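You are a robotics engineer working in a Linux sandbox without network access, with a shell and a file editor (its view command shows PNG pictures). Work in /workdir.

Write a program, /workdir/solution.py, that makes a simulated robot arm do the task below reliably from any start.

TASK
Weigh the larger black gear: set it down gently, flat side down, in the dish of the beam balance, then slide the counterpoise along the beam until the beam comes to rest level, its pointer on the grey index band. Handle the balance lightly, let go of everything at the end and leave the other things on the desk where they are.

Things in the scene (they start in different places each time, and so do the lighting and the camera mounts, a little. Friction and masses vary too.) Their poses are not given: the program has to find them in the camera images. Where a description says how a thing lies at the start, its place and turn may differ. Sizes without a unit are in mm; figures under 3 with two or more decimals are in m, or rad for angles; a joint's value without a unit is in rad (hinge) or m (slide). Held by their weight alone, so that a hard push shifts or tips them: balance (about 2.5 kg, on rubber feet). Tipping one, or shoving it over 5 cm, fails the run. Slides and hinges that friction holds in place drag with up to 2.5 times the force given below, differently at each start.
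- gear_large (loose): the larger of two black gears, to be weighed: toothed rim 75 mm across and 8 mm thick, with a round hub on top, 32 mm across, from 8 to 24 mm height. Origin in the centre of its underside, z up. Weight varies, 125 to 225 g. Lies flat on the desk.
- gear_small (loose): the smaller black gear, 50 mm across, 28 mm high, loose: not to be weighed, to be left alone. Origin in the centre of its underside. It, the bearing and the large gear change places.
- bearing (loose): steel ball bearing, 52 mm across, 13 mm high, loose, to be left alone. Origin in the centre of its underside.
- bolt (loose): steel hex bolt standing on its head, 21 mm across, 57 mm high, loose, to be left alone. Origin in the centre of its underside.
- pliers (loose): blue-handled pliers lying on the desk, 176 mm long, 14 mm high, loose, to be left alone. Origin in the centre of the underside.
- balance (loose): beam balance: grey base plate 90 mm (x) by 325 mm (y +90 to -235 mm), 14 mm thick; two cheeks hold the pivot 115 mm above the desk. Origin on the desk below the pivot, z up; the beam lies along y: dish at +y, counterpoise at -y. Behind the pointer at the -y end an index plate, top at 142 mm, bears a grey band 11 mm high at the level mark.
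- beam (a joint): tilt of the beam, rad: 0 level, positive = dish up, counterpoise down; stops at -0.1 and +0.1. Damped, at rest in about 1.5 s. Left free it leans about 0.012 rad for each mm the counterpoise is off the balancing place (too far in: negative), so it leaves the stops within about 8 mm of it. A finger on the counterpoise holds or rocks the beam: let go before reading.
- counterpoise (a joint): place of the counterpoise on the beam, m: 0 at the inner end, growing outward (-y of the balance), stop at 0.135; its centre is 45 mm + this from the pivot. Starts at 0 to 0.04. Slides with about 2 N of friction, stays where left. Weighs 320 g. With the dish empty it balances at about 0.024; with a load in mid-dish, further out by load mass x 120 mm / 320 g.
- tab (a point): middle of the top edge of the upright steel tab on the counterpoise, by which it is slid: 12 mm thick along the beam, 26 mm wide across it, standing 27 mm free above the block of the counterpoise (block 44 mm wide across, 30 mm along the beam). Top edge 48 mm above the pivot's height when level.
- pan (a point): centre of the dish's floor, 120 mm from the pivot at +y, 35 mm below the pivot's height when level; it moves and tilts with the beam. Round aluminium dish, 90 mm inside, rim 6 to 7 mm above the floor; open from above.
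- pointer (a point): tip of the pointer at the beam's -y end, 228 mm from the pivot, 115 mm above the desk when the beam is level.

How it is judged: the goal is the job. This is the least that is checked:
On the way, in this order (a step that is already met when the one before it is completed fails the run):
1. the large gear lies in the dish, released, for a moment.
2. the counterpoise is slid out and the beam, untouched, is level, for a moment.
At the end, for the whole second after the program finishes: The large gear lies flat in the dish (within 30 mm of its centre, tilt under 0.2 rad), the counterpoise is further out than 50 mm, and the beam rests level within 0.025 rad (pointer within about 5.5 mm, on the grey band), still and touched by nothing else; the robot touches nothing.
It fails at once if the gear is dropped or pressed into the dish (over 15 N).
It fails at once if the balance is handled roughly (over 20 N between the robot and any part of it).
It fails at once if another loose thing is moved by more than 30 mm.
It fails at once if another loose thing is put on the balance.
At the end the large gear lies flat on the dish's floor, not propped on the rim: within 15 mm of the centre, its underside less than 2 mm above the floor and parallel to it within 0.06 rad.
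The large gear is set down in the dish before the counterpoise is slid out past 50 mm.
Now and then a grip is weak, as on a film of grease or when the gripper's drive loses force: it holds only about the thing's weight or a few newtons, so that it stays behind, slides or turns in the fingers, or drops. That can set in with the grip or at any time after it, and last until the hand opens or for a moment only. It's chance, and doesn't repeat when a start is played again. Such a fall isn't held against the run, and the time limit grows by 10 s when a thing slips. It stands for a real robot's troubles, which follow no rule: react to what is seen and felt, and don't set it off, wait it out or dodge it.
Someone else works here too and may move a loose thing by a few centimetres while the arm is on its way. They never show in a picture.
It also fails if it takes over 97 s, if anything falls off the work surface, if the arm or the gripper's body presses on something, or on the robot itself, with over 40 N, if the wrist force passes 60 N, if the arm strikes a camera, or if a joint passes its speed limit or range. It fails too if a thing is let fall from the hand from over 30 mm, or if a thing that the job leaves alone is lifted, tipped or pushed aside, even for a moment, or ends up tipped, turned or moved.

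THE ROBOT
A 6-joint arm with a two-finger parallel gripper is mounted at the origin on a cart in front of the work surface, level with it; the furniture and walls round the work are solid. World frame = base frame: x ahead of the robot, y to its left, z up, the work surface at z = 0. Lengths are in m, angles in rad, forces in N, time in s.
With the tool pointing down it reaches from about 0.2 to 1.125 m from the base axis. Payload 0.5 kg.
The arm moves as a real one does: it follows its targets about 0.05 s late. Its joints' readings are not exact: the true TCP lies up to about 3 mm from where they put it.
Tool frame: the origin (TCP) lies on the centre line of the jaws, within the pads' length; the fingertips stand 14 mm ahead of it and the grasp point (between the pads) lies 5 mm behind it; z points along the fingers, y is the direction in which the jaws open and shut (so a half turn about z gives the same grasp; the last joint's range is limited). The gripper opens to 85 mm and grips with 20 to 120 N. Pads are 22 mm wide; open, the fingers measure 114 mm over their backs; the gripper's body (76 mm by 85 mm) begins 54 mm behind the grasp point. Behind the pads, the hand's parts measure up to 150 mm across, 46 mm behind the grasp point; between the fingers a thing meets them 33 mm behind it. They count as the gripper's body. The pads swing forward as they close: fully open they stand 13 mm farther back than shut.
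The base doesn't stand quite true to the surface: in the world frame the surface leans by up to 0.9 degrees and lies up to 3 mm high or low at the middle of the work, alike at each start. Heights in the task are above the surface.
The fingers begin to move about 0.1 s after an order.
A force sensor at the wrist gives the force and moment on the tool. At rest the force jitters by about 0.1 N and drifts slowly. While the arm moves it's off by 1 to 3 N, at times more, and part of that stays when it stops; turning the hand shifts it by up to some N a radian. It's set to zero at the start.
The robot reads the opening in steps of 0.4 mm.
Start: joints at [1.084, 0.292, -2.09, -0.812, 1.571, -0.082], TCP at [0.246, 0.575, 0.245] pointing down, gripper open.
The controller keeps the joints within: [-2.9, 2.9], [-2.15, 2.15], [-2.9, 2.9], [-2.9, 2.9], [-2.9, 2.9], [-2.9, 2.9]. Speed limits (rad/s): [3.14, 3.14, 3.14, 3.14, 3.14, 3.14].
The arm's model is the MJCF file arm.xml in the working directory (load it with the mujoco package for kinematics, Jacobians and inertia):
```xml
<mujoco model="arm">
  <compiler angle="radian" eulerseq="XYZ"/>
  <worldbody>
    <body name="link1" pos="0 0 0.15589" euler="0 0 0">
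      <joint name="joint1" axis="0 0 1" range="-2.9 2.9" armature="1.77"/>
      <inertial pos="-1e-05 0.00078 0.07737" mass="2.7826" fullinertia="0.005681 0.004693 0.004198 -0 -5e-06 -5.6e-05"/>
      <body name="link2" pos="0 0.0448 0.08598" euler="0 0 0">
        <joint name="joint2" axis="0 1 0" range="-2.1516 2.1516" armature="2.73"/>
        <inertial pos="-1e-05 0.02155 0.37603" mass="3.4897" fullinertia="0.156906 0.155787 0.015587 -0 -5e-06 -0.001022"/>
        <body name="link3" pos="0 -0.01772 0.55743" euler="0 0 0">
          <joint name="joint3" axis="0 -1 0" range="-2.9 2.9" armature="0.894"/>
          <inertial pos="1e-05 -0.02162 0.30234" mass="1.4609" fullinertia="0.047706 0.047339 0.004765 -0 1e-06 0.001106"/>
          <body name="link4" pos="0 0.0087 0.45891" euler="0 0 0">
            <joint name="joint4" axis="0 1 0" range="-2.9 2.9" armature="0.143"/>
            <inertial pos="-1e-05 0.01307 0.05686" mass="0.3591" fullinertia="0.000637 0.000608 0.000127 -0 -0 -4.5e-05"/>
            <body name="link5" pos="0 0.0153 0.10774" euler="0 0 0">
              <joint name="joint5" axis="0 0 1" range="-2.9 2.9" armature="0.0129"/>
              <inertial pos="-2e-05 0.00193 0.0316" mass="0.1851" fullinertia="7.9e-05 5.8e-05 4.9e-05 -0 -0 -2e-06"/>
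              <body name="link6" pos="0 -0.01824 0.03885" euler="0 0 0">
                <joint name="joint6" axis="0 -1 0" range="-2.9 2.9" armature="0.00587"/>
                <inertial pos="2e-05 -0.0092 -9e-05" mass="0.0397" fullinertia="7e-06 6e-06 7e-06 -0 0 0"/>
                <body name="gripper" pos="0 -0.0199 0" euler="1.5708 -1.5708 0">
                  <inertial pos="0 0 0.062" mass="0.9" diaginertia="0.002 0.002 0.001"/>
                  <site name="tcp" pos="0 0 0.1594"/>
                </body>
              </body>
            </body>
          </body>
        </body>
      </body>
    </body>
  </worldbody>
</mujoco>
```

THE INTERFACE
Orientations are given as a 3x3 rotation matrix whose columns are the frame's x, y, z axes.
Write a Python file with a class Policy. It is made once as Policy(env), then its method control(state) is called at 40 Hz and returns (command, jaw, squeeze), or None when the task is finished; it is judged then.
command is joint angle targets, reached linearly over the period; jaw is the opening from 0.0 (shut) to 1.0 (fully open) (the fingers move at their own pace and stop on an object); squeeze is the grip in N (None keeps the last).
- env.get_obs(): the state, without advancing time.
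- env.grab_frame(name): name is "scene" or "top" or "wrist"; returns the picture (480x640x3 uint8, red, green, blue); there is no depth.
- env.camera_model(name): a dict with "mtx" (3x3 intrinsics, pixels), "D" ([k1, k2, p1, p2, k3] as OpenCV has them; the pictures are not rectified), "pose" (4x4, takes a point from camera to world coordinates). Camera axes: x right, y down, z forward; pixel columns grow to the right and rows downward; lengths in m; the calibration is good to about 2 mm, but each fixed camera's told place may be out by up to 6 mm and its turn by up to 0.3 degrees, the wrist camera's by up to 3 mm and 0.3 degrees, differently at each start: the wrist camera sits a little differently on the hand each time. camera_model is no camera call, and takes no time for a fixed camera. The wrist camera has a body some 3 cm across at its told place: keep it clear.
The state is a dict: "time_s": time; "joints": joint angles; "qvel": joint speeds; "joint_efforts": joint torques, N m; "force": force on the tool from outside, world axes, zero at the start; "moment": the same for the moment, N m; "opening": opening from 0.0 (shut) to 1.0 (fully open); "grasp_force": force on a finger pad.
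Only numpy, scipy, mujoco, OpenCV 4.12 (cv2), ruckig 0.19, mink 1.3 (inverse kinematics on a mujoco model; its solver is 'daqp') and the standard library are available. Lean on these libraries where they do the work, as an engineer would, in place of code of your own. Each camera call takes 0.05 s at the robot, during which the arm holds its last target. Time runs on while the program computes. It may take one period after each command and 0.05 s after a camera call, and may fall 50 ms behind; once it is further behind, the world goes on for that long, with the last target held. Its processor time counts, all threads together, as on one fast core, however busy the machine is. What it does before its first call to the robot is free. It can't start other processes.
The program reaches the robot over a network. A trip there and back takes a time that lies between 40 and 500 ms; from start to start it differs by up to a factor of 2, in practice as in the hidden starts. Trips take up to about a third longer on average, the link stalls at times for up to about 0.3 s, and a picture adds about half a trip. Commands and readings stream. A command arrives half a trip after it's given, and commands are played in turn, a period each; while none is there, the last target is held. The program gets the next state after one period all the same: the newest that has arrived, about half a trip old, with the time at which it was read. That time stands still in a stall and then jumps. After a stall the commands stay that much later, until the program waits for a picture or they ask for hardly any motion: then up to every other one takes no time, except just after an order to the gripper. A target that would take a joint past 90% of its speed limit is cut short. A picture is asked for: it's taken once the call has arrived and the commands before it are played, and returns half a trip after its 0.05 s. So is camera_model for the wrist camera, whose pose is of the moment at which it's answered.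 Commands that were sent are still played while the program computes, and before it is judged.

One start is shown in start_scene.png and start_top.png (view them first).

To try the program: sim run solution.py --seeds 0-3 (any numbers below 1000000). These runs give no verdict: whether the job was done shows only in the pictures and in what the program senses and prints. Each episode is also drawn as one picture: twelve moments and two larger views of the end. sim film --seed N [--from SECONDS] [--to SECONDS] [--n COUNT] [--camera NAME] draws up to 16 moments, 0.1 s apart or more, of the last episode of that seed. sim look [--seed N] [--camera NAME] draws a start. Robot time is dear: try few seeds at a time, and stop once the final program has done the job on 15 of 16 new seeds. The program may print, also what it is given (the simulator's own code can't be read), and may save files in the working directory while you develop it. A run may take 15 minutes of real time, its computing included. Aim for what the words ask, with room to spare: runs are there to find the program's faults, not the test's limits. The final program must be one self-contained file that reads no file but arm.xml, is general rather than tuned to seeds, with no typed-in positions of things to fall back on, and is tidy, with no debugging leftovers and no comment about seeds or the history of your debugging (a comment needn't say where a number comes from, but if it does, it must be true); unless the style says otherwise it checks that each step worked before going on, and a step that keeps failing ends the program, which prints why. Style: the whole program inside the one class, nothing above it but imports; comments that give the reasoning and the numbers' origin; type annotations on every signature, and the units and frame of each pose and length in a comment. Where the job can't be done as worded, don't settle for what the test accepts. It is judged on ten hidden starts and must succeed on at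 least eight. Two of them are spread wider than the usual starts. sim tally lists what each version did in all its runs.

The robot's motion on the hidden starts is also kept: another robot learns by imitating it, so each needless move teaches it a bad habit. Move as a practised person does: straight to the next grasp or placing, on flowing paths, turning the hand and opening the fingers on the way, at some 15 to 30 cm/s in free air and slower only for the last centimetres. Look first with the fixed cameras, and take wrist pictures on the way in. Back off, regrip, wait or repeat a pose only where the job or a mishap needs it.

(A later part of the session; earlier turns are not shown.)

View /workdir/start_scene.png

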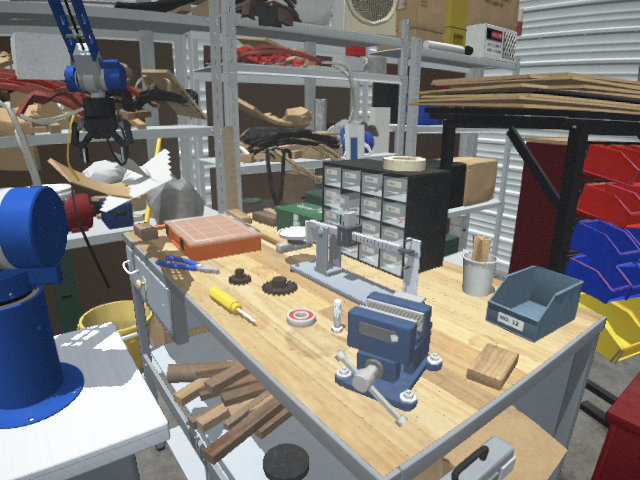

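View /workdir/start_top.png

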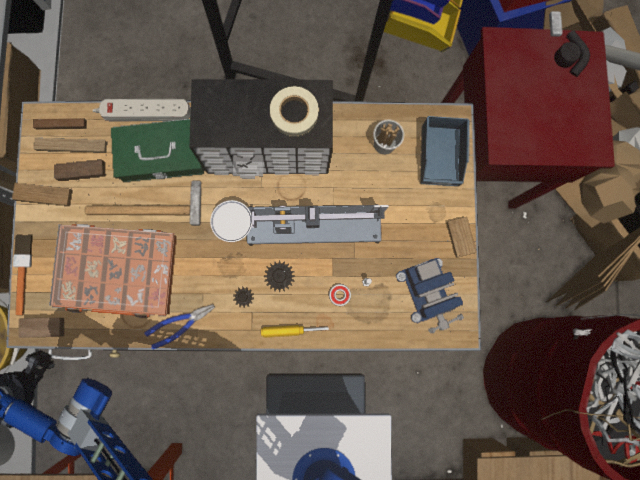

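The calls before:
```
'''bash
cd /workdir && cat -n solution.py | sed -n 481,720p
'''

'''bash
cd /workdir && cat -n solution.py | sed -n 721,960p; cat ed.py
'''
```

```text
   481	        degree = min(3, len(path))
   482	        knots = np.r_[[0] * degree, np.linspace(0, 1, len(points) - degree + 1), [1] * degree]
   483	        return BSpline(knots, points, degree)
   484	
   485	    def _move(self, path: Sequence[np.ndarray], speed: float = SPEED, finish: tuple[float, float] | None = None,
   486	              end: float = 0.0, limit: float = np.inf, until: Callable[[], bool] | None = None) -> Steps:
   487	        """Follows path; returns False if the wrist force changed by limit, or until came true, first.
   488	
   489	        finish is the length and speed of a slower last stretch; end is the speed handed on to the next move.
   490	        """
   491	        poses = self._curve(path)(np.linspace(0, 1, 200))
   492	        # A radian counts as 0.14 m, which keeps the wrist to about 2 rad/s.
   493	        strides = np.linalg.norm(np.diff(poses, axis=0) * np.r_[[1] * 3, [0.14] * 4], axis=1)
   494	        lengths = np.r_[0, np.cumsum(strides)]
   495	
   496	        def joints_at(length: float) -> np.ndarray:
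   497	            return self._joints(np.array([np.interp(length, lengths, column) for column in poses.T]))
   498	
   499	        legs = [(lengths[-1], speed if finish is None else finish[1], end)]
   500	        if finish is not None and lengths[-1] > 2 * finish[0]:
   501	            legs.insert(0, (lengths[-1] - finish[0], speed, finish[1]))
   502	        timer, given, result = ruckig.Ruckig(1, self.PERIOD), ruckig.InputParameter(1), ruckig.OutputParameter(1)
   503	        given.current_velocity, given.max_acceleration, given.max_jerk = [self.pace], [0.8], [5.0]
   504	        self.pace = 0.0
   505	        rest = np.array(self.state["force"])
   506	        for length, top_speed, last_speed in legs:
   507	            given.target_position, given.max_velocity, given.target_velocity = [length], [top_speed], [last_speed]
   508	            working = True
   509	            while working:
   510	                at, pace = given.current_position[0], given.current_velocity[0]
   511	                if np.linalg.norm(self.state["force"] - rest) > limit:
   512	                    for tick in range(1, 6):  # give back what was sent before the news came
   513	                        yield joints_at(at - tick * pace * self.PERIOD)
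   514	                    return False
   515	                if until is not None and until():
   516	                    for slower in np.arange(pace, 0, -1.5 * self.PERIOD):
   517	                        at += slower * self.PERIOD
   518	                        yield joints_at(at)
   519	                    return False
   520	                # While the link stalls, a hand that feels its way waits rather than press on blindly.
   521	                if self.stale < 3 or limit == np.inf or pace > 0.035:
   522	                    working = timer.update(given, result) == ruckig.Result.Working
   523	                    result.pass_to_input(given)
   524	                yield joints_at(given.current_position[0])
   525	        self.pace = end
   526	        return True
   527	
   528	    def _fly(self, goal: np.ndarray, in_hand: np.ndarray | None = None) -> Steps:
   529	        """Goes to a hand pose on the lowest arc that clears the balance; returns False if the gear was lost.
   530	
   531	        in_hand, gear to tool frame, is given while the gear is carried.
   532	        """
   533	        best, most = [goal], -np.inf
   534	        away = self._from_middle(self.pose[:3])
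   535	        away = np.r_[away / max(np.linalg.norm(away), 0.01), 0, 0, 0, 0]
   536	        for extra, aside in product((0.0, 0.03, 0.06, 0.1), (0.0, 0.012, 0.025)):
   537	            path = [self._raised(self.pose, 0.7 * max(goal[2] - self.pose[2], 0.0)), goal]
   538	            if np.linalg.norm(goal[:2] - self.pose[:2]) > 0.03 and (self.pose[2] < 0.09 or extra > 0):
   539	                # Up first, since the bolt is 57 mm high, and a little aside if the dish is in the way.
   540	                rise = max(0.11 - self.pose[2], 0.0) + extra
   541	                path = [self._raised(self.pose, up * rise) + out * away for up, out in ((0.2, 0), (0.4, aside), (1, aside))]
   542	                path += [self._raised(goal, max(self.pose[2] + rise - goal[2], 0)), goal]
   543	            rooms = [self._clearance(pose, in_hand) for pose in self._curve(path)(np.linspace(0, 1, 40))]
   544	            if min(rooms) > most + 0.001:
   545	                best, most = path, min(rooms)
   546	            if most >= min(0.017, rooms[0], rooms[-1]) - 0.002:
   547	                break
   548	        speed = self.SPEED if most > 0.01 else 0.15  # at full speed the arm strays up to 6 mm off its path
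   549	        if not (yield from self._move(best, speed, until=None if in_hand is None else self._dropped)):
   550	            return False
   551	        yield from self._wait(0.1)  # the arm catches up before a picture
   552	        return True
   553	
   554	    def _wait(self, seconds: float, until: Callable[[], bool] | None = None) -> Steps:
   555	        """Holds the target for that long, or until until comes true."""
   556	        for _ in range(round(seconds / self.PERIOD)):
   557	            if until is not None and until():
   558	                return
   559	            yield self.ik.q
   560	
   561	    # ---------------------------------------------------------------- model of the scene
   562	
   563	    def _build_scene(self) -> None:
   564	        """Builds the balance, hand and gear for sight lines and clearances, and lists the balance's edges."""
   565	        geoms = {"balance": "", "beam": "", "poise": ""}
   566	        edges = []  # (body, point, direction, the two faces' normals, bevel), body frame, every 8 mm
   567	        axes = np.eye(3)
   568	        for body, *span in self.BOXES:
   569	            span = np.reshape(span, (3, 2)) / 1000
   570	            middle, half = span.mean(axis=1), np.ptp(span, axis=1) / 2
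   571	            geoms[body] += '<geom type="box" pos="%g %g %g" size="%g %g %g"/>' % (*middle, *half)
   572	            for axis in range(3):
   573	                count = max(1, round(half[axis] / 0.004))
   574	                edges += [(list(geoms).index(body) + 1, middle + half * (a + b + u * axes[axis]), axes[axis], a, b, self.BEVEL)
   575	                          for a in (axes[axis - 1], -axes[axis - 1]) for b in (axes[axis - 2], -axes[axis - 2])
   576	                          for u in (2 * np.arange(count) + 1) / count - 1]
   577	        for angle in np.arange(60) * np.pi / 30:  # the bright top of the rim shows all the way round
   578	            out = np.array([np.cos(angle), np.sin(angle), 0])
   579	            edges.append((2, self.RIM_RADIUS * out + [0, 0.12, self.RIM_HEIGHT], np.cross(axes[2], out), out, axes[2], 0))
   580	        self.edges = [np.array(column) for column in zip(*edges)]
   581	        fingers = "".join(f"""
   582	            <geom type="capsule" size="0.011" fromto="0 {s * 0.030} 0.002 0 {s * 0.030} -0.03"/>
   583	            <geom type="capsule" size="0.017" fromto="0 {s * 0.034} -0.032 0 {s * 0.054} -0.052"/>
   584	            <geom type="capsule" size="0.017" fromto="0 {s * 0.054} -0.052 0 {s * 0.035} -0.09"/>""" for s in (-1, 1))
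   585	        self.scene = mujoco.MjModel.from_xml_string(f"""<mujoco>
   586	            <default><geom contype="0" margin="0.03"/><default class="moved"><geom contype="1" conaffinity="0"/></default></default>
   587	            <worldbody>
   588	              <body name="balance">{geoms["balance"]}
   589	                <joint type="slide" axis="1 0 0"/><joint type="slide" axis="0 1 0"/><joint type="slide" axis="0 0 1"/>
   590	                <joint axis="1 0 0"/><joint axis="0 1 0"/><joint axis="0 0 1"/>
   591	                <body name="beam" pos="0 0 0.115"><joint axis="1 0 0"/>{geoms["beam"]}
   592	                  <geom type="cylinder" pos="0 0.12 -0.034" size="0.048 0.005"/>
   593	                  <body name="poise" pos="0 -0.045 0"><joint type="slide" axis="0 -1 0"/>{geoms["poise"]}</body>
   594	                </body>
   595	              </body>
   596	              <body name="hand" mocap="true" childclass="moved">{fingers}
   597	                <geom type="capsule" size="0.044" fromto="0 0 -0.1 0 0 -0.2"/>
   598	                <geom size="0.022" pos="0.078 0.011 -0.13" group="1"/>
   599	              </body>
   600	              <body name="gear" mocap="true" childclass="moved">
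   601	                <geom type="cylinder" pos="0 0 0.004" size="0.0385 0.004"/>
   602	                <geom type="cylinder" pos="0 0 0.016" size="0.016 0.008"/>
   603	              </body>
   604	            </worldbody></mujoco>""")
   605	        self.scene_data = mujoco.MjData(self.scene)
   606	
   607	    def _arrange(self, tool: np.ndarray, gear: np.ndarray | None) -> None:
   608	        """Puts the model's hand and gear in place; without a pose the gear goes far below the desk."""
   609	        for index, frame in enumerate((tool, self._frame([0, 0, -5]) if gear is None else gear)):
   610	            self.scene_data.mocap_pos[index] = frame[:3, 3]
   611	            mujoco.mju_mat2Quat(self.scene_data.mocap_quat[index], frame[:3, :3].flatten())
   612	
   613	    def _clearance(self, pose: np.ndarray, in_hand: np.ndarray | None = None) -> float:
   614	        """Distance, up to 30 mm, from the hand at pose and what it holds to the balance."""
   615	        tool = self._tool(pose)
   616	        self._arrange(tool, None if in_hand is None else tool @ in_hand)
   617	        self._set_balance(self.balance)
   618	        mujoco.mj_collision(self.scene, self.scene_data)
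   619	        return float(np.min(self.scene_data.contact.dist, initial=0.03))
   620	
   621	    def _set_balance(self, balance: np.ndarray) -> None:
   622	        self.scene_data.qpos[:] = balance
   623	        mujoco.mj_kinematics(self.scene, self.scene_data)
   624	
   625	    def _with(self, tilt: float, slide: float | None = None) -> np.ndarray:
   626	        """The balance with another tilt (rad) and, if given, place of the counterpoise (m)."""
   627	        return np.r_[self.balance[:6], tilt, self.balance[self.SLIDE] if slide is None else slide]
   628	
   629	    def _body(self, name: str, balance: np.ndarray) -> np.ndarray:
   630	        """That body's frame to world."""
   631	        self._set_balance(balance)
   632	        body = self.scene_data.body(name)
   633	        frame = self._frame(body.xpos)
   634	        frame[:3, :3] = body.xmat.reshape(3, 3)
   635	        return frame
   636	
   637	    def _at(self, name: str, point: Sequence[float], balance: np.ndarray) -> np.ndarray:
   638	        """World position of a point given in that body's frame."""
   639	        return (self._body(name, balance) @ [*point, 1])[:3]
   640	
   641	    def _from_middle(self, point: np.ndarray) -> np.ndarray:
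   642	        """Level world vector to point from the balance's middle line, which runs from pointer to dish."""
   643	        frame = self._body("balance", self.balance)
   644	        x, y = np.linalg.solve(frame, [*point, 1])[:2]
   645	        return frame[:3, :2] @ [x, y - np.clip(y, -0.235, 0.12)]
   646	
   647	    def _pan(self) -> np.ndarray:
   648	        """Frame of the middle of the dish's floor, with the dish down on its stop.
   649	
   650	        The floor is 35 mm below the pivot, but the gear is felt to land 1.5 mm above where the fit puts that.
   651	        """
   652	        return self._body("beam", self._with(tilt=-self.STOP)) @ self._frame([0, 0.12, -0.0335])
   653	
   654	    def _world(self, balance: np.ndarray, bodies: np.ndarray, points: np.ndarray) -> np.ndarray:
   655	        """World positions of points, each given in its own body's frame."""
   656	        self._set_balance(balance)
   657	        turns = self.scene_data.xmat[bodies].reshape(-1, 3, 3)
   658	        return self.scene_data.xpos[bodies] + np.einsum("nij,nj->ni", turns, points)
   659	
   660	    # ---------------------------------------------------------------- pictures
   661	
   662	    def _look(self, name: str) -> dict:
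   663	        """A view from that camera. The wrist camera's pose follows from the joints, which saves a trip."""
   664	        image = self.env.grab_frame(name)
   665	        self.state = self.env.get_obs()
   666	        if name == "wrist":
   667	            return {**self.wrist_lens, "pose": self._tcp() @ self.mount, "image": image}
   668	        return {**self.env.camera_model(name), "image": image}
   669	
   670	    @staticmethod
   671	    def _project(view: dict, points: np.ndarray) -> np.ndarray:
   672	        """Pixels of world points. The lenses have radial distortion only, capped far outside the picture."""
   673	        local = (points - view["pose"][:3, 3]) @ view["pose"][:3, :3]
   674	        flat = local[..., :2] / np.maximum(local[..., 2:], 0.01)
   675	        r2 = np.minimum((flat * flat).sum(axis=-1, keepdims=True), 1.5)
   676	        return flat * (1 + r2 * (view["D"][0] + r2 * view["D"][1])) * np.diag(view["mtx"])[:2] + view["mtx"][:2, 2]
   677	
   678	    @staticmethod
   679	    def _sample(image: np.ndarray, pixels: np.ndarray) -> np.ndarray:
   680	        """Interpolated values of image at an array of pixels of any shape."""
   681	        grid = pixels.reshape(-1, *pixels.shape[-2:]).astype(np.float32)
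   682	        values = cv2.remap(image, grid, None, cv2.INTER_LINEAR, borderMode=cv2.BORDER_REPLICATE)
   683	        return values.reshape(pixels.shape[:-1] + image.shape[2:])
   684	
   685	    def _rectify(self, view: dict, image: np.ndarray, plane: np.ndarray, span: float, step: float) -> tuple[np.ndarray, np.ndarray]:
   686	        """Image as it falls on the xy plane of a frame (rows along x), and each cell's world position."""
   687	        ticks = np.arange(-span, span, step)
   688	        points = plane[:3, 3] + ticks[:, None, None] * plane[:3, 0] + ticks[:, None] * plane[:3, 1]
   689	        return self._sample(image, self._project(view, points)), points
   690	
   691	    @staticmethod
   692	    def _warmth(image: np.ndarray) -> np.ndarray:
   693	        """Red less blue for its brightness: wood has it in light and shade alike, metal has none."""
   694	        red, _, blue = cv2.split(image.astype(np.float32))
   695	        return (red - blue) / (red + blue + 10)
   696	
   697	    def _map_clutter(self, view: dict, gear: np.ndarray) -> tuple[np.ndarray, float, list[np.ndarray]]:
   698	        """Distance maps round the gear (origin xy, cell size, layers): to any thing, and to bulky things."""
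   699	        step = 0.003
   700	        warmth, points = self._rectify(view, self._warmth(view["image"]), self._frame(gear[:3, 3] + [0, 0, 0.03]), 0.3, step)
   701	        things = (warmth < 0.1) & (np.linalg.norm(points[..., :2] - gear[:2, 3], axis=-1) > 0.045)
   702	        # The balance is left out: its own model gives truer clearances.
   703	        local = (points - self.balance[:3]) @ self._body("balance", self.balance)[:3, :3]
   704	        things &= (np.abs(local[..., 0]) > 0.06) | (np.abs(local[..., 1] + 0.035) > 0.22)
   705	        # So is the floor, outside the hull of the largest stretch of wood.
   706	        contours, _ = cv2.findContours((warmth > 0.2).astype(np.uint8), cv2.RETR_EXTERNAL, cv2.CHAIN_APPROX_SIMPLE)
   707	        things &= cv2.fillConvexPoly(np.zeros(things.shape, np.uint8), cv2.convexHull(max(contours, key=len)), 1) > 0
   708	        masks = [cv2.morphologyEx(things.astype(np.uint8), cv2.MORPH_OPEN, np.ones((n, n), np.uint8)) for n in (3, 19)]
   709	        return points[0, 0, :2], step, [cv2.distanceTransform(1 - mask, cv2.DIST_L2, 3) * step for mask in masks]
   710	
   711	    # ---------------------------------------------------------------- seeing the gear
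   712	
   713	    def _find_gear(self, view: dict, planes: Sequence[np.ndarray], span: float) -> np.ndarray | None:
   714	        """Pose of the large gear in a wrist picture, if it lies on one of these frames within span of the origin."""
   715	        gear = self._match_teeth(view, planes, span)
   716	        return None if gear is None else self._fit_teeth(view, gear)
   717	
   718	    @staticmethod
   719	    def _shade(view: dict) -> np.ndarray:
   720	        """A picture that is dark for black things only: shaded wood is still brown."""
```

```text
   721	        red, _, blue = cv2.split(view["image"].astype(np.float32))
   722	        return red + np.abs(red - blue)
   723	
   724	    def _match_teeth(self, view: dict, planes: Sequence[np.ndarray], span: float) -> np.ndarray | None:
   725	        """Rough pose of the gear: nothing else has 20 black teeth at that radius, and half of them suffice."""
   726	        shade = self._shade(view)
   727	        step = 0.0015
   728	        x, y = np.mgrid[-27:28, -27:28] * step
   729	        radius = np.hypot(x, y)
   730	        ring, disc, around = np.abs(radius - 0.0345) < 0.003, radius < 0.028, radius > 0.039
   731	        teeth = ring * np.exp(1j * self.TEETH * np.arctan2(y, x)) / ring.sum()
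   732	        best, gear = 0.07, None  # the gear scores 0.1 to 0.4, the rest of the room up to about 0.065
   733	        for rank, plane in enumerate(planes):
   734	            flat, points = self._rectify(view, shade, plane @ self._frame([0, 0, 0.005]), span + 0.04, step)
   735	            kernels = teeth.real, teeth.imag, around / around.sum() - disc / disc.sum()
   736	            real, imaginary, darker = (cv2.filter2D(np.log(flat + 20), -1, kernel) for kernel in kernels)
   737	            # The first plane is the expected one; another has to match clearly better.
   738	            score = np.hypot(real, imaginary) * np.clip(darker, 0, 1) * (0.8 if rank else 1.0)
   739	            cell = np.unravel_index(score.argmax(), score.shape)
   740	            if score[cell] > best:
   741	                best, gear = score[cell], plane.copy()
   742	                gear[:3, 3] = points[cell] - 0.005 * plane[:3, 2]
   743	        return gear
   744	
   745	    def _fit_teeth(self, view: dict, gear: np.ndarray) -> np.ndarray | None:
   746	        """Fits position and tilt to the tips of the teeth; their spread in the picture gives the height."""
   747	        shade = self._shade(view)
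   748	        angles = (np.arange(self.TEETH)[:, None] + np.linspace(-0.5, 0.5, 15)) * 2 * np.pi / self.TEETH
   749	        outward = np.stack([np.cos(angles), np.sin(angles), 0 * angles], axis=-1)
   750	        radii = np.arange(0.027, 0.046, 0.0002)
   751	        spread = np.array([0.01, 0.01, 0.008, 0.04, 0.04])  # of x, y, z and the two tilts about the guess
   752	        offset = np.zeros(5)
   753	
   754	        def pixels(change: np.ndarray, points: np.ndarray) -> np.ndarray:
   755	            frame = gear @ self._frame(change[:3], [*change[3:], 0])
   756	            return self._project(view, points @ frame[:3, :3].T + frame[:3, 3])
   757	
   758	        for tolerance in (0.002, 0.001, 0.0005, 0.0004):
   759	            # A tooth's lower edge makes the outline on the near side, its upper edge on the far side.
   760	            eye = np.linalg.solve(gear, view["pose"][:, 3])[:3]
   761	            edge = np.where((outward @ eye > self.GEAR_RADIUS)[..., None], 0.0, [0, 0, 0.008])
   762	            profiles = self._sample(shade, pixels(offset, outward[:, :, None] * radii[:, None] + edge[:, :, None])).min(axis=1)
   763	            inside, outside = profiles[:, :20].mean(axis=1), profiles[:, -10:].mean(axis=1)
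   764	            beyond = profiles > np.minimum((inside + outside) / 2, inside + 40)[:, None]
   765	            misses = radii[beyond.argmax(axis=1)] - self.GEAR_RADIUS
   766	            clear = (outside > inside + 25) & (inside < 80)
   767	            tips = outward[:, 7] * self.GEAR_RADIUS + edge[:, 7]
   768	            at = pixels(offset, tips)
   769	            normal = (pixels(offset, tips + 1e-4 * np.cross([0, 0, 1], outward[:, 7])) - at)[:, ::-1] * [1, -1]
   770	            scale = ((pixels(offset, tips + 1e-4 * outward[:, 7]) - at) * normal).sum(axis=1)
   771	            slopes = np.stack([((pixels(offset + e, tips) - at) * normal).sum(axis=1) / scale for e in 1e-4 * np.eye(5)], axis=1)
   772	            step = self._robust_step(slopes, misses, clear / 0.0003**2, tolerance, spread, -offset)
   773	            offset = offset + step
   774	        if np.sum(clear & (np.abs(misses - slopes @ step) < 0.0008)) < 7:
   775	            return None
   776	        return gear @ self._frame(offset[:3], [*offset[3:], 0])
   777	
   778	    @staticmethod
   779	    def _robust_step(slopes: np.ndarray, misses: np.ndarray, weights: np.ndarray, tolerance: float,
   780	                     spread: np.ndarray, to_prior: np.ndarray) -> np.ndarray:
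   781	        """Gauss-Newton step that discounts misses beyond tolerance and is held to a prior of that spread."""
   782	        step = np.zeros(len(spread))
   783	        for _ in range(6):
   784	            weighted = slopes.T * (weights / (1 + ((misses - slopes @ step) / tolerance) ** 2))
   785	            step = np.linalg.solve(weighted @ slopes + np.diag(spread**-2), weighted @ misses + to_prior / spread**2)
   786	        return step
   787	
   788	    # ---------------------------------------------------------------- seeing the balance
   789	
   790	    def _find_balance(self, view: dict) -> None:
   791	        """Finds the balance from above: grey discs are tried as the dish, with the beam turned through 170 degrees."""
   792	        self._prepare(view)
   793	        self._arrange(self._tcp(), None)
   794	        step = 0.003
   795	        grey = (np.abs(self._warmth(view["image"])) < 0.1) * np.sqrt(view["image"][..., 1].astype(np.float32))
   796	        flat, points = self._rectify(view, grey, self._frame([0.55, 0, 0.087]), 0.45, step)
   797	        radius = np.hypot(*np.mgrid[-22:23, -22:23]) * step
   798	        disc, ring = radius < 0.046, (radius > 0.052) & (radius < 0.066)
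   799	        score = cv2.filter2D(flat, -1, disc / disc.sum() - ring / ring.sum())
   800	        guesses = []
   801	        for _ in range(4):
   802	            row, col = np.unravel_index(score.argmax(), score.shape)
   803	            cv2.circle(score, (int(col), int(row)), 15, 0, -1)
   804	            x, y = points[row, col, :2]
   805	            guesses += [[x + 0.12 * np.sin(yaw), y - 0.12 * np.cos(yaw), 0, 0, 0, yaw, 0, 0.02] for yaw in np.arange(-1.5, 1.5, 0.025)]
   806	        guesses = np.array(guesses)
   807	        field = self._edge_field(view, 1.5)
   808	        outline = self._outline(view, guesses[60])  # from so high up, one outline serves for all
   809	        balance = guesses[np.argmax([self._support(field, *self._edge_pixels(view, guess, *outline)) for guess in guesses])]
   810	        self.balance = self._search(view, balance, {0: (0.004, 0.002), 1: (0.012, 0.002), self.SLIDE: (0.024, 0.002)}, 1.0)
   811	        # Tilt hardly shows from above, but with the dish empty it follows from the counterpoise.
   812	        self._expect_tilt(laden=False)
   813	        spread = np.array([0.01, 0.01, 0.001, 0.002, 0.002, 0.05, 0.005, 0.005])
   814	        self.balance, fit = self._refine(view, self.balance, spread, (3, 2, 2))
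   815	        if fit < 0.4:
   816	            raise RuntimeError("the balance is not in the top picture")
   817	
   818	    def _track_balance(self, view: dict, gear: np.ndarray | None, doubt: float = 0.0) -> None:
   819	        """Updates the balance, whose place is known to within doubt, from a wrist picture."""
   820	        self._prepare(view)
   821	        self._arrange(self._tcp(), gear)
   822	        spread = np.array([0.004, 0.004, 0.004, 0.008, 0.008, 0.015, 0.05, 0.004])
   823	        best, found = 0.0, self.balance
   824	        # A poor fit may mean that somebody has moved the balance: it is then sought widely, and once
   825	        # more round the best place found, as the wide search is coarse.
   826	        for half, again in ((doubt, False), (0.054, False), (0.009, True)):
   827	            guess = found if again else self.balance
   828	            if half > 0.02:
   829	                guess = self._search(view, guess, {0: (half, 0.003), 1: (half, 0.003), 5: (0.18, 0.045)}, 4.0)
   830	            if half > 0:
   831	                near = min(half, 0.018)
   832	                guess = self._search(view, guess, {0: (near, 0.003), 1: (near, 0.003), 2: (0.006, 0.003)}, 3.0)
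   833	            guess = self._search(view, guess, {self.TILT: (0.21, 0.007), self.SLIDE: (0.012, 0.0015)}, 2.0)
   834	            # Shadows can hold a fit a little off, so where it matters it starts from either side too.
   835	            for nudge in (0.0, -0.015, 0.015) if again or not doubt else (0.0,):
   836	                balance, fit = self._refine(view, guess + nudge * np.eye(8)[self.TILT], spread, (9, 6, 4, 3, 2))
   837	                if fit > best:
   838	                    best, found = fit, balance
   839	            if best > 0.7:  # about 0.85 of the outline fits when all is right
   840	                break
   841	        if best < 0.55:
   842	            raise RuntimeError("the wrist camera cannot make out the balance")
   843	        self.balance = found
   844	
   845	    @staticmethod
   846	    def _prepare(view: dict) -> None:
   847	        """Adds "tones": brightness and two colour channels, on a root scale so that edges in shade count."""
   848	        root = cv2.GaussianBlur(cv2.sqrt(view["image"].astype(np.float32)), (0, 0), 0.7)
   849	        view["tones"] = cv2.transform(root, np.array([[1 / 3, 1 / 3, 1 / 3], [1.5, 0, -1.5], [-0.75, 1.5, -0.75]]))
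   850	        gx, gy = (cv2.Sobel(view["tones"], -1, *order, ksize=1) for order in ((1, 0), (0, 1)))
   851	        xx, yy, xy = (cv2.transform(a * b, np.ones((1, 3))) for a, b in ((gx, gx), (gy, gy), (gx, gy)))
   852	        view["edges"] = cv2.merge([(xx - yy) / (xx + yy + 0.5), 2 * xy / (xx + yy + 0.5)])
   853	
   854	    @staticmethod
   855	    def _edge_field(view: dict, blur: float) -> np.ndarray:
   856	        """Cosine and sine of twice the edges' normal angle, faint edges counting nearly as much as strong."""
   857	        field = cv2.GaussianBlur(view["edges"], (0, 0), blur)
   858	        field[[0, -1]], field[:, [0, -1]] = 0, 0
   859	        return field
   860	
   861	    def _support(self, field: np.ndarray, pixels: np.ndarray, along: np.ndarray) -> np.ndarray:
   862	        """How well edges at pixels (... x n x 2), running along these directions, agree with the picture."""
   863	        x, y = (along / np.linalg.norm(along, axis=1, keepdims=True)).T
   864	        return np.einsum("...ij,ij->...", self._sample(field, pixels), np.c_[y * y - x * x, -2 * x * y])
   865	
   866	    def _outline(self, view: dict, balance: np.ndarray) -> tuple[np.ndarray, np.ndarray, np.ndarray]:
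   867	        """Bodies, points and directions (body frames) of the outlines that the camera can see."""
   868	        bodies, points, directions, face_a, face_b, bevel = self.edges
   869	        eye = view["pose"][:3, 3]
   870	        sight = self._world(balance, bodies, points) - eye
   871	        sight = np.einsum("nji,nj->ni", self.scene_data.xmat[bodies].reshape(-1, 3, 3), sight)
   872	        out = np.cross(directions, sight)
   873	        out *= (np.sign((out * (face_a + face_b)).sum(axis=1)) / np.linalg.norm(out, axis=1))[:, None]
   874	        rays = self._world(balance, bodies, points + 0.0005 * out) - eye
   875	        pixels = self._project(view, rays + eye)
   876	        seen = ((sight * face_a).sum(axis=1) * (sight * face_b).sum(axis=1) < 0) | (bevel == 0)
   877	        seen &= ((pixels > 5) & (pixels < [635, 475])).all(axis=1)
   878	        groups = np.array([1, 0, 0, 0, 0, 0], np.uint8)  # all but the camera's own body
   879	        for i in np.flatnonzero(seen):
   880	            far = np.linalg.norm(rays[i])
   881	            hit = mujoco.mj_ray(self.scene, self.scene_data, eye, rays[i] / far, groups, 1, -1, None)
   882	            seen[i] = hit < 0 or hit > far + (0.004 if bevel[i] else -0.002)
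   883	        return bodies[seen], (points + bevel[:, None] * (out - face_a - face_b))[seen], directions[seen]
   884	
   885	    def _edge_pixels(self, view: dict, balance: np.ndarray, bodies: np.ndarray, points: np.ndarray,
   886	                     directions: np.ndarray) -> tuple[np.ndarray, np.ndarray]:
   887	        """Pixels of outline points, and the picture's step for 3 mm along each edge."""
   888	        pixels = self._project(view, self._world(balance, bodies, points))
   889	        return pixels, self._project(view, self._world(balance, bodies, points + 0.003 * directions)) - pixels
   890	
   891	    def _search(self, view: dict, balance: np.ndarray, grid: dict[int, tuple[float, float]], blur: float) -> np.ndarray:
   892	        """Best balance on a grid of {index: (half range, step)} about the given one."""
   893	        bodies, points, directions = self._outline(view, balance)
   894	        if len(bodies) < 20:
   895	            return balance
   896	        _, along = self._edge_pixels(view, balance, bodies, points, directions)
   897	        here = self._world(balance, bodies, points)
   898	        units = np.eye(8)[list(grid)]
   899	        slopes = np.array([(self._world(balance + 1e-5 * unit, bodies, points) - here).ravel() / 1e-5 for unit in units])
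   900	        ticks = [np.arange(-half, half + step / 2, step) for half, step in grid.values()]
   901	        changes = np.stack(np.meshgrid(*ticks), axis=-1).reshape(-1, len(grid))
   902	        changes = changes[np.abs((balance + changes @ units)[:, self.TILT]) <= max(self.STOP + 0.008, abs(balance[self.TILT]))]
   903	        pixels = self._project(view, here + (changes @ slopes).reshape(len(changes), -1, 3))
   904	        # The small toll on change keeps what does not show in the picture as it was.
   905	        toll = np.sum((changes / [half for half, _ in grid.values()]) ** 2, axis=1)
   906	        return balance + changes[np.argmax(self._support(self._edge_field(view, blur), pixels, along) - 0.5 * toll)] @ units
   907	
   908	    def _refine(self, view: dict, prior: np.ndarray, spread: np.ndarray, reaches: Sequence[int]) -> tuple[np.ndarray, float]:
   909	        """Pulls the outlines onto the nearest edges within reaches (pixels); also returns the share that fits."""
   910	        balance = prior
   911	        for reach in reaches:
   912	            bodies, points, directions = self._outline(view, balance)
   913	            if len(bodies) < 20:
   914	                return prior, 0.0
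   915	            pixels, along = self._edge_pixels(view, balance, bodies, points, directions)
   916	            normal = along[:, ::-1] * [1, -1] / np.linalg.norm(along, axis=1, keepdims=True)
   917	            # Averaging along the edge tones down wood grain and the ragged rims of shadows.
   918	            across = np.arange(-reach - 2, reach + 3)
   919	            patch = (pixels[:, None, None] + np.linspace(-1, 1, 5)[:, None, None] * along[:, None, None]
   920	                     + across[:, None] * normal[:, None, None])
   921	            profile = self._sample(view["tones"], patch).mean(axis=1)
   922	            contrast = np.linalg.norm(profile[:, 2:] - profile[:, :-2], axis=2)
   923	            left, middle, right = contrast[:, :-2], contrast[:, 1:-1], contrast[:, 2:]
   924	            merit = middle / (middle + 0.6) * ((middle >= left) & (middle > right)) * np.exp(-(across[2:-2] / reach) ** 2)
   925	            peak = np.arange(len(bodies)), merit.argmax(axis=1)
   926	            found = merit[peak] > 0
   927	            curvature = np.minimum(left[peak] - 2 * middle[peak] + right[peak], -1e-6)
   928	            misses = across[2:-2][peak[1]] + found * 0.5 * (left[peak] - right[peak]) / curvature
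   929	            weights = found * middle[peak] ** 2 / (middle[peak] ** 2 + 0.25)
   930	            slopes = np.stack([((self._project(view, self._world(balance + e, bodies, points)) - pixels) * normal).sum(axis=1) / 1e-5
   931	                               for e in 1e-5 * np.eye(8)], axis=1)
   932	            step = self._robust_step(slopes, misses, weights, 0.3 * reach, spread, prior - balance)
   933	            balance = balance + step
   934	        return balance, float(np.mean(weights * (np.abs(misses - slopes @ step) < 1)))
class Ed:
    def __enter__(s): s.s=open('/workdir/solution.py').read(); return s
    def __exit__(s,t,*a):
        if t is None: open('/workdir/solution.py','w').write(s.s)
    def rep(s,a,b):
        assert s.s.count(a)==1,(s.s.count(a),a); s.s=s.s.replace(a,b)
    def span(s,a,b,c):
        i=s.s.index(a);j=s.s.index(b,i);s.s=s.s[:i]+c+s.s[j:]
```

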